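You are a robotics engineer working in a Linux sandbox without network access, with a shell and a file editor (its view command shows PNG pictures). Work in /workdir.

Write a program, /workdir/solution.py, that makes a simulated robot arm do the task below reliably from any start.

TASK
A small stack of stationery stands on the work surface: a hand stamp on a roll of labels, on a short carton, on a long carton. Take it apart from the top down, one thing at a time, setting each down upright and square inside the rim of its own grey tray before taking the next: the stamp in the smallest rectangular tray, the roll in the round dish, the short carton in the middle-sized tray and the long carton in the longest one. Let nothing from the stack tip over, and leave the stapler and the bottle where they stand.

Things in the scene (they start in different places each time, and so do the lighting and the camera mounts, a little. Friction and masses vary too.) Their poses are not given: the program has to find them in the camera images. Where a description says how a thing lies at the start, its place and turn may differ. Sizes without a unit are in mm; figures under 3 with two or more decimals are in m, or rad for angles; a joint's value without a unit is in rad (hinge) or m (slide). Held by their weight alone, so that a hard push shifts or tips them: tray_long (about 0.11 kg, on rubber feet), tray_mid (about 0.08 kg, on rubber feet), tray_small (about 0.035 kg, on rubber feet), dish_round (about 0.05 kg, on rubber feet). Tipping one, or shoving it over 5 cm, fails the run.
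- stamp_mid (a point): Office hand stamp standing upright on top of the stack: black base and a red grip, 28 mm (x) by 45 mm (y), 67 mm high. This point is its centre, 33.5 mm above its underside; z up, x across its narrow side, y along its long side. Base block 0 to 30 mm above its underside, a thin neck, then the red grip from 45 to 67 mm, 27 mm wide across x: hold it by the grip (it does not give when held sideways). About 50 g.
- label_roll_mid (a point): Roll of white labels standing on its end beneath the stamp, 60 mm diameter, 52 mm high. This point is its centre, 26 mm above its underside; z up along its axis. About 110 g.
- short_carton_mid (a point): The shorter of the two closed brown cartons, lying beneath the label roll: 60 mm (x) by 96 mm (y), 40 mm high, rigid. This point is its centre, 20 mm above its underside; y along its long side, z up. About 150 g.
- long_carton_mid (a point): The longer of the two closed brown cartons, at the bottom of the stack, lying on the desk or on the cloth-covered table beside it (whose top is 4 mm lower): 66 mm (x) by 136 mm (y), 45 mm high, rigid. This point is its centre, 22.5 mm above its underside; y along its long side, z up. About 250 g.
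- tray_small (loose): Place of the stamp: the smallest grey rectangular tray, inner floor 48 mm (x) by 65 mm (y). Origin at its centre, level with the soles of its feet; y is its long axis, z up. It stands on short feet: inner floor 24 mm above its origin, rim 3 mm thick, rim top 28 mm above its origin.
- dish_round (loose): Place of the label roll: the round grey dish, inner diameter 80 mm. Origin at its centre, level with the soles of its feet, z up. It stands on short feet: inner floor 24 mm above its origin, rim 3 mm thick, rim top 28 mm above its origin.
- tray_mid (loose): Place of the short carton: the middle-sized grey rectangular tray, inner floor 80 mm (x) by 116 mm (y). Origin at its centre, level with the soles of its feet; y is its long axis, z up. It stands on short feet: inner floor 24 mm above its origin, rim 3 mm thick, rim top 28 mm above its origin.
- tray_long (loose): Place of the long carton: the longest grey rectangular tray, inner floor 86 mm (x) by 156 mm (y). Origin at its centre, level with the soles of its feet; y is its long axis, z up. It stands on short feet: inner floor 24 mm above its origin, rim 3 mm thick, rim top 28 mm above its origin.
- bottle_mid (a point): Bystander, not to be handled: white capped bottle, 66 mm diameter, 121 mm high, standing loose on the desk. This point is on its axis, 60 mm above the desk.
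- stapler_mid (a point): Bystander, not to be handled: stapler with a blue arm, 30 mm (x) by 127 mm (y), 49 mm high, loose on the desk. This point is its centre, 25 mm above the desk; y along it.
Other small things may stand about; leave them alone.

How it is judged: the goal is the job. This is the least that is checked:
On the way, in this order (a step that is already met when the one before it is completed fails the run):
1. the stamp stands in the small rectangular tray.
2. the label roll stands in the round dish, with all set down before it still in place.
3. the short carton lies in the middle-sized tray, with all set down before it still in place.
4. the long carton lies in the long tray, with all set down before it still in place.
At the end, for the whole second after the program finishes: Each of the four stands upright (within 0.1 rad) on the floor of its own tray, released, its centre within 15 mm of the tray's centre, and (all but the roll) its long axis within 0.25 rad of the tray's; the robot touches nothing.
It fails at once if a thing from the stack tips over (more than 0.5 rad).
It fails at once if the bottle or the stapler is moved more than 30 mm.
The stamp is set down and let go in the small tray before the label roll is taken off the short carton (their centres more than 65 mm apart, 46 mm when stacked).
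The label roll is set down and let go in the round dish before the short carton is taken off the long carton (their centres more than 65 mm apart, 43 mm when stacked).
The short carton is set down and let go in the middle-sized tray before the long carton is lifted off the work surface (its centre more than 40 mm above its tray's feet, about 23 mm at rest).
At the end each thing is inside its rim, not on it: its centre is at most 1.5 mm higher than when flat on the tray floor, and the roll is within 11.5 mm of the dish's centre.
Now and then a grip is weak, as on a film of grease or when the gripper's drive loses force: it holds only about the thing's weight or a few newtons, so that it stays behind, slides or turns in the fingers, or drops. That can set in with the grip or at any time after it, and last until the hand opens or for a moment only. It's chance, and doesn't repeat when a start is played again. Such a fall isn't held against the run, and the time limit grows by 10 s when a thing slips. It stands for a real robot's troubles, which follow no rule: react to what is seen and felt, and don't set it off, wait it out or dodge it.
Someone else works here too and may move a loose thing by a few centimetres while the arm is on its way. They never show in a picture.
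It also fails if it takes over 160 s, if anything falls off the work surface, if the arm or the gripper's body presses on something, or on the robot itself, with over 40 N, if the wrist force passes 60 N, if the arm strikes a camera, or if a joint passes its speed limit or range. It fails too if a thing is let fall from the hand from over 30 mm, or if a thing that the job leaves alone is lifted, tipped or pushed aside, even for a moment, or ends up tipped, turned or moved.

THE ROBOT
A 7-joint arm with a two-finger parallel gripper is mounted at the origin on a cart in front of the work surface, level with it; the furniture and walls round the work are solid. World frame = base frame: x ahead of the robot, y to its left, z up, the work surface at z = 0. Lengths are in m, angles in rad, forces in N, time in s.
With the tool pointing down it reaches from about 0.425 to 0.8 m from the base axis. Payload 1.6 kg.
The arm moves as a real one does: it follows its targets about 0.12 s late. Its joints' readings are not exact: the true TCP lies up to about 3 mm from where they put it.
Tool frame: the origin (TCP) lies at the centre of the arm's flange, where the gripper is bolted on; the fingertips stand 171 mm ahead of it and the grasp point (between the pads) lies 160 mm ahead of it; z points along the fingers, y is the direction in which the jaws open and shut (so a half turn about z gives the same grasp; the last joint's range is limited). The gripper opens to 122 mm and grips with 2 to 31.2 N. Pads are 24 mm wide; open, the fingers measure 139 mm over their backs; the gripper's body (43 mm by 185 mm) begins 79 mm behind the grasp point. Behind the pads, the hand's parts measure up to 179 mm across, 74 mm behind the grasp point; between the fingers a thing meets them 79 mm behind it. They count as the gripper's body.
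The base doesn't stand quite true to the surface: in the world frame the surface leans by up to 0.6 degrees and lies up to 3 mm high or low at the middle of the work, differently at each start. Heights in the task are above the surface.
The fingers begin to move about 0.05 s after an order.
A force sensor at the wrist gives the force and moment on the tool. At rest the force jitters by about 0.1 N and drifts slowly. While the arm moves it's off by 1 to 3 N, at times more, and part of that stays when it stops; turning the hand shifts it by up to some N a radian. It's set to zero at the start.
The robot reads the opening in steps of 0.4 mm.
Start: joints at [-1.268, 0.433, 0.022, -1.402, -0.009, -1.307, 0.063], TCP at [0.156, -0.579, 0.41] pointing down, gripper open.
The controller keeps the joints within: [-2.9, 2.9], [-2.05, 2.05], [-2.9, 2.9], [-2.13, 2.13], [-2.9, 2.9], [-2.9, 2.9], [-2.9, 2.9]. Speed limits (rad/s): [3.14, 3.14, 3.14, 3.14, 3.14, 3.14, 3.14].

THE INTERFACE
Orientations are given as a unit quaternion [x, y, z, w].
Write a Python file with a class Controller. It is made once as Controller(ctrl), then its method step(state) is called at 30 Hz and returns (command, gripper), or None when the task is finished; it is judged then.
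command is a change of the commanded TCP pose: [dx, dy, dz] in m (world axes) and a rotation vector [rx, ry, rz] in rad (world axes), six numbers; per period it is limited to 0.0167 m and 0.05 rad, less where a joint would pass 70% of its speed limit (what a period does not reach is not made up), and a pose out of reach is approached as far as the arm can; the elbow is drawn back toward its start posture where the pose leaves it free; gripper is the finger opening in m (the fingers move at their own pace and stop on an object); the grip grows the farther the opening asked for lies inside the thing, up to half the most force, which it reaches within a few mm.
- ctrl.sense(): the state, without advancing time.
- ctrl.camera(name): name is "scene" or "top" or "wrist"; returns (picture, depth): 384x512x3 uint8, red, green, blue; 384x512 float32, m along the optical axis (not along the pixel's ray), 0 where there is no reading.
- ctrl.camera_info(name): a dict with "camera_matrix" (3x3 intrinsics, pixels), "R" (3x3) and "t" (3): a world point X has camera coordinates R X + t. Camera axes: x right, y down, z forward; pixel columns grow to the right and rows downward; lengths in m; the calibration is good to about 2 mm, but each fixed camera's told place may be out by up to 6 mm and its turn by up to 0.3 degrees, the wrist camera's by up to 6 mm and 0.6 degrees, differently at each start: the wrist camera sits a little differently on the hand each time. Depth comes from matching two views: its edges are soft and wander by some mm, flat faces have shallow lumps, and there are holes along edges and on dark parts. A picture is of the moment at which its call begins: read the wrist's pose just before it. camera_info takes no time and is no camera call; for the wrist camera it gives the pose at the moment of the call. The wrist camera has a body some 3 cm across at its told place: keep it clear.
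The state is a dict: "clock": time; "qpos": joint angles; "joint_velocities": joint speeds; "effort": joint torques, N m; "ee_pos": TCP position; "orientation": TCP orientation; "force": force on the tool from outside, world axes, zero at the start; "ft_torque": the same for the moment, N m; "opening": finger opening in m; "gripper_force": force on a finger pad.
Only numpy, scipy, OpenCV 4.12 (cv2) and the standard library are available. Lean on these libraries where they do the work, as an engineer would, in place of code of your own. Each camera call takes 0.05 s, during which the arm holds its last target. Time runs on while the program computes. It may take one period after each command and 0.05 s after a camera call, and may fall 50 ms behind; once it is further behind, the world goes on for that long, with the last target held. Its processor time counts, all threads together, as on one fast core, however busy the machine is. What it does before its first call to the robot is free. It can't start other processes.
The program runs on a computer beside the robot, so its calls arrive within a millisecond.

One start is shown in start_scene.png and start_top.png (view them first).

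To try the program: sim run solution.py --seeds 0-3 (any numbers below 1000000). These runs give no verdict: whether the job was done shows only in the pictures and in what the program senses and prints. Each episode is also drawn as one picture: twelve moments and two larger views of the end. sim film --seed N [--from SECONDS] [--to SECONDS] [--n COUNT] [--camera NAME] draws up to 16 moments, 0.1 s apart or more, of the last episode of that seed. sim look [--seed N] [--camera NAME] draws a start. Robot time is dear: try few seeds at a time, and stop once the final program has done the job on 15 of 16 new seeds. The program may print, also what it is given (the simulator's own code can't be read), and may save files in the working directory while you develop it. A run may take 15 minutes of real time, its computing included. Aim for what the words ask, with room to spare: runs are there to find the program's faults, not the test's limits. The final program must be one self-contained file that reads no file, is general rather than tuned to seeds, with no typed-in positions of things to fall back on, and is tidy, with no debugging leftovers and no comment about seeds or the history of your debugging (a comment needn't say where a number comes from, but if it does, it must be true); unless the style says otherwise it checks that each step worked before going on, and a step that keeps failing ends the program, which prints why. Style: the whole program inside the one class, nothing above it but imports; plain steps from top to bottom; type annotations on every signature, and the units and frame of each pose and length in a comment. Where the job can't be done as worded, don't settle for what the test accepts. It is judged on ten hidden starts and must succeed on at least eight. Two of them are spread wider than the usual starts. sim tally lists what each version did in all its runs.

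View /workdir/start_scene.png

View /workdir/start_top.png

```bash
cd /workdir; ls -la; sim --help; sim run --help; sim look --help; sim film --help; nproc; python3 -V; python3 -c "import scipy, numpy, cv2; print(scipy.__version__, numpy.__version__)"; python3 -c "import matplotlib"
```

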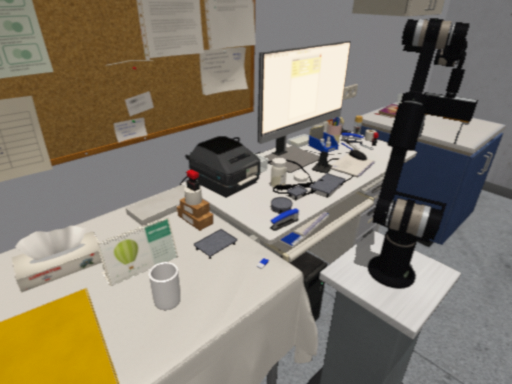

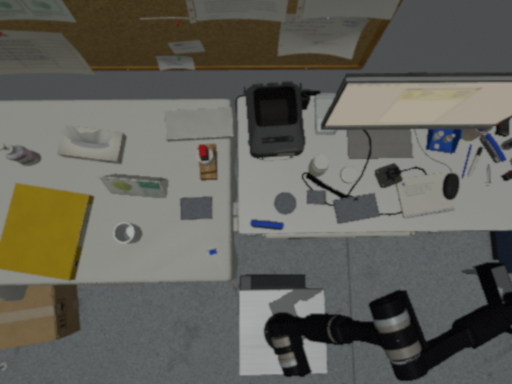

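```text
total 476
drwxr-xr-x  3 agent agent   4096 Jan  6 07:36 .
drwxr-xr-x 23 root  root    4096 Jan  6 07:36 ..
drwxr-xr-x  2 agent agent   4096 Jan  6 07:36 pics
-rw-r--r--  1 agent agent 262731 Jan  1  1970 start_scene.png
-rw-r--r--  1 agent agent 207841 Jan  1  1970 start_top.png
usage: sim [-h] {run,look,film,tally} ...

positional arguments:
  {run,look,film,tally}

options:
  -h, --help            show this help message and exit
usage: sim run [-h] [--seeds SEEDS] [--film] program

positional arguments:
  program

options:
  -h, --help     show this help message and exit
  --seeds SEEDS
  --film
usage: sim look [-h] [--seed SEED] [--camera CAMERA]

options:
  -h, --help       show this help message and exit
  --seed SEED
  --camera CAMERA
usage: sim film [-h] [--seed SEED] [--from START] [--to STOP] [--n N]
                [--camera CAMERA]

options:
  -h, --help       show this help message and exit
  --seed SEED
  --from START
  --to STOP
  --n N
  --camera CAMERA
4
Python 3.13.15
1.16.1 2.3.5
Traceback (most recent call last):
  File "<string>", line 1, in <module>
    import matplotlib
ModuleNotFoundError: No module named 'matplotlib'
```

```bash
cd /workdir; mkdir -p d; cat > probe.py <<'E'
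import numpy as np, pickle, time, os
class Controller:
    def __init__(s, ctrl):
        s.c=ctrl
        d={'state':ctrl.sense()}
        for n in ['scene','top','wrist']:
            i=ctrl.camera_info(n); d[n]=(ctrl.camera(n),i)
        d['top2']=(ctrl.camera('top'),d['top'][1])
        k=len([f for f in os.listdir('/workdir/d') if f.startswith('p')])
        name='/workdir/d/p%d_%d.pkl'%(k,os.getpid())
        pickle.dump(d,open(name,'wb'))
        np.set_printoptions(precision=4,suppress=True)
        print(name)
        if k==0:
          print(d['state'])
          for n in ['scene','top','wrist']: print(n,d[n][1], -np.array(d[n][1]['R']).T@np.array(d[n][1]['t']))
    def step(s,st): return None
E
sim run probe.py --seeds 0-7; ls d pics; sim tally
```

```text
seed 0: ran (1.5 s)
  peaks (forces smoothed over 0.04 s; joint_speed as a share of its limit): {'wrist_N': 0.04, 'joint_speed': 0.01}
  printed:
    /workdir/d/p1_886.pkl
seed 1: ran (1.5 s)
  peaks (forces smoothed over 0.04 s; joint_speed as a share of its limit): {'wrist_N': 0.19, 'joint_speed': 0.0}
  printed:
    /workdir/d/p3_885.pkl
seed 2: ran (1.5 s)
  peaks (forces smoothed over 0.04 s; joint_speed as a share of its limit): {'wrist_N': 0.08, 'joint_speed': 0.0}
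  printed:
    /workdir/d/p0_888.pkl
    {'clock': 0.0, 'qpos': array([-1.2635,  0.4332,  0.0258, -1.4094, -0.0039, -1.3059,  0.0654]), 'joint_velocities': array([-0.0018, -0.0021, -0.0007, -0.0008,  0.0003, -0.0003, -0.0023]), 'effort': array([ -0.1048, -25.7047,  -1.0661,   7.8169,  -0.3745,  -0.1741,
            -0.0039]), 'ee_pos': array([ 0.1603, -0.5766,  0.4063]), 'orientation': array([ 0.7948, -0.6069, -0.0008, -0.0048]), 'force': array([0., 0., 0.]), 'ft_torque': array([ 0.0006,  0.0032, -0.0018]), 'gripper_force': 0.0, 'opening': 0.12204000000000001}
    scene {'camera_matrix': array([[350.773 ,   0.    , 254.068 ],
           [  0.    , 350.773 , 189.5637],
           [  0.    ,   0.    ,   1.    ]]), 'R': array([[-0.6982, -0.7159, -0.0048],
           [-0.3544,  0.3515, -0.8665],
           [ 0.622 , -0.6033, -0.4992]]), 't': array([0.3892, 0.2414, 1.0716])} [-0.3092  0.8402  0.7459]
    top {'camera_matrix': array([[373.1758,   0.    , 260.0699],
           [  0.    , 373.1758, 195.6894],
           [  0.    ,   0.    ,   1.    ]]), 'R': array([[-0.0292, -0.9995, -0.0139],
           [-0.9894,  0.0309, -0.1422],
           [ 0.1425,  0.0096, -0.9897]]), 't': array([0.1043, 0.4953, 1.3886])} [0.2951 0.0756 1.4462]
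    wrist {'camera_matrix': array([[325.093 ,   0.    , 256.9516],
           [  0.    , 325.093 , 196.8587],
           [  0.    ,   0.    ,   1.    ]]), 'R': array([[-0.9647, -0.2633, -0.0065],
           [-0.2522,  0.9163,  0.3112],
           [-0.076 ,  0.3018, -0.9503]]), 't': array([0.021 , 0.5276, 0.5797])} [ 0.1974 -0.6528  0.3869]
seed 3: ran (1.5 s)
  peaks (forces smoothed over 0.04 s; joint_speed as a share of its limit): {'wrist_N': 0.32, 'joint_speed': 0.0}
  printed:
    /workdir/d/p2_887.pkl
seed 4: ran (1.5 s)
  peaks (forces smoothed over 0.04 s; joint_speed as a share of its limit): {'wrist_N': 0.14, 'joint_speed': 0.0}
  printed:
    /workdir/d/p6_920.pkl
seed 5: ran (1.5 s)
  peaks (forces smoothed over 0.04 s; joint_speed as a share of its limit): {'wrist_N': 0.02, 'joint_speed': 0.0}
  printed:
    /workdir/d/p5_922.pkl
seed 6: ran (1.5 s)
  peaks (forces smoothed over 0.04 s; joint_speed as a share of its limit): {'wrist_N': 2.39, 'joint_speed': 0.02}
  printed:
    /workdir/d/p4_926.pkl
seed 7: ran (1.5 s)
  peaks (forces smoothed over 0.04 s; joint_speed as a share of its limit): {'wrist_N': 0.18, 'joint_speed': 0.0}
  printed:
    /workdir/d/p7_929.pkl
8 run
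d:
p0_888.pkl
p1_886.pkl
p2_887.pkl
p3_885.pkl
p4_926.pkl
p5_922.pkl
p6_920.pkl
p7_929.pkl

pics:
version 1, probe.py: 8 runs, on seeds 0-7; peak wrist force 2 N, highest fall 0 mm, largest shift of a thing to be left alone 0 mm
The program as it stands hasn't run.
```

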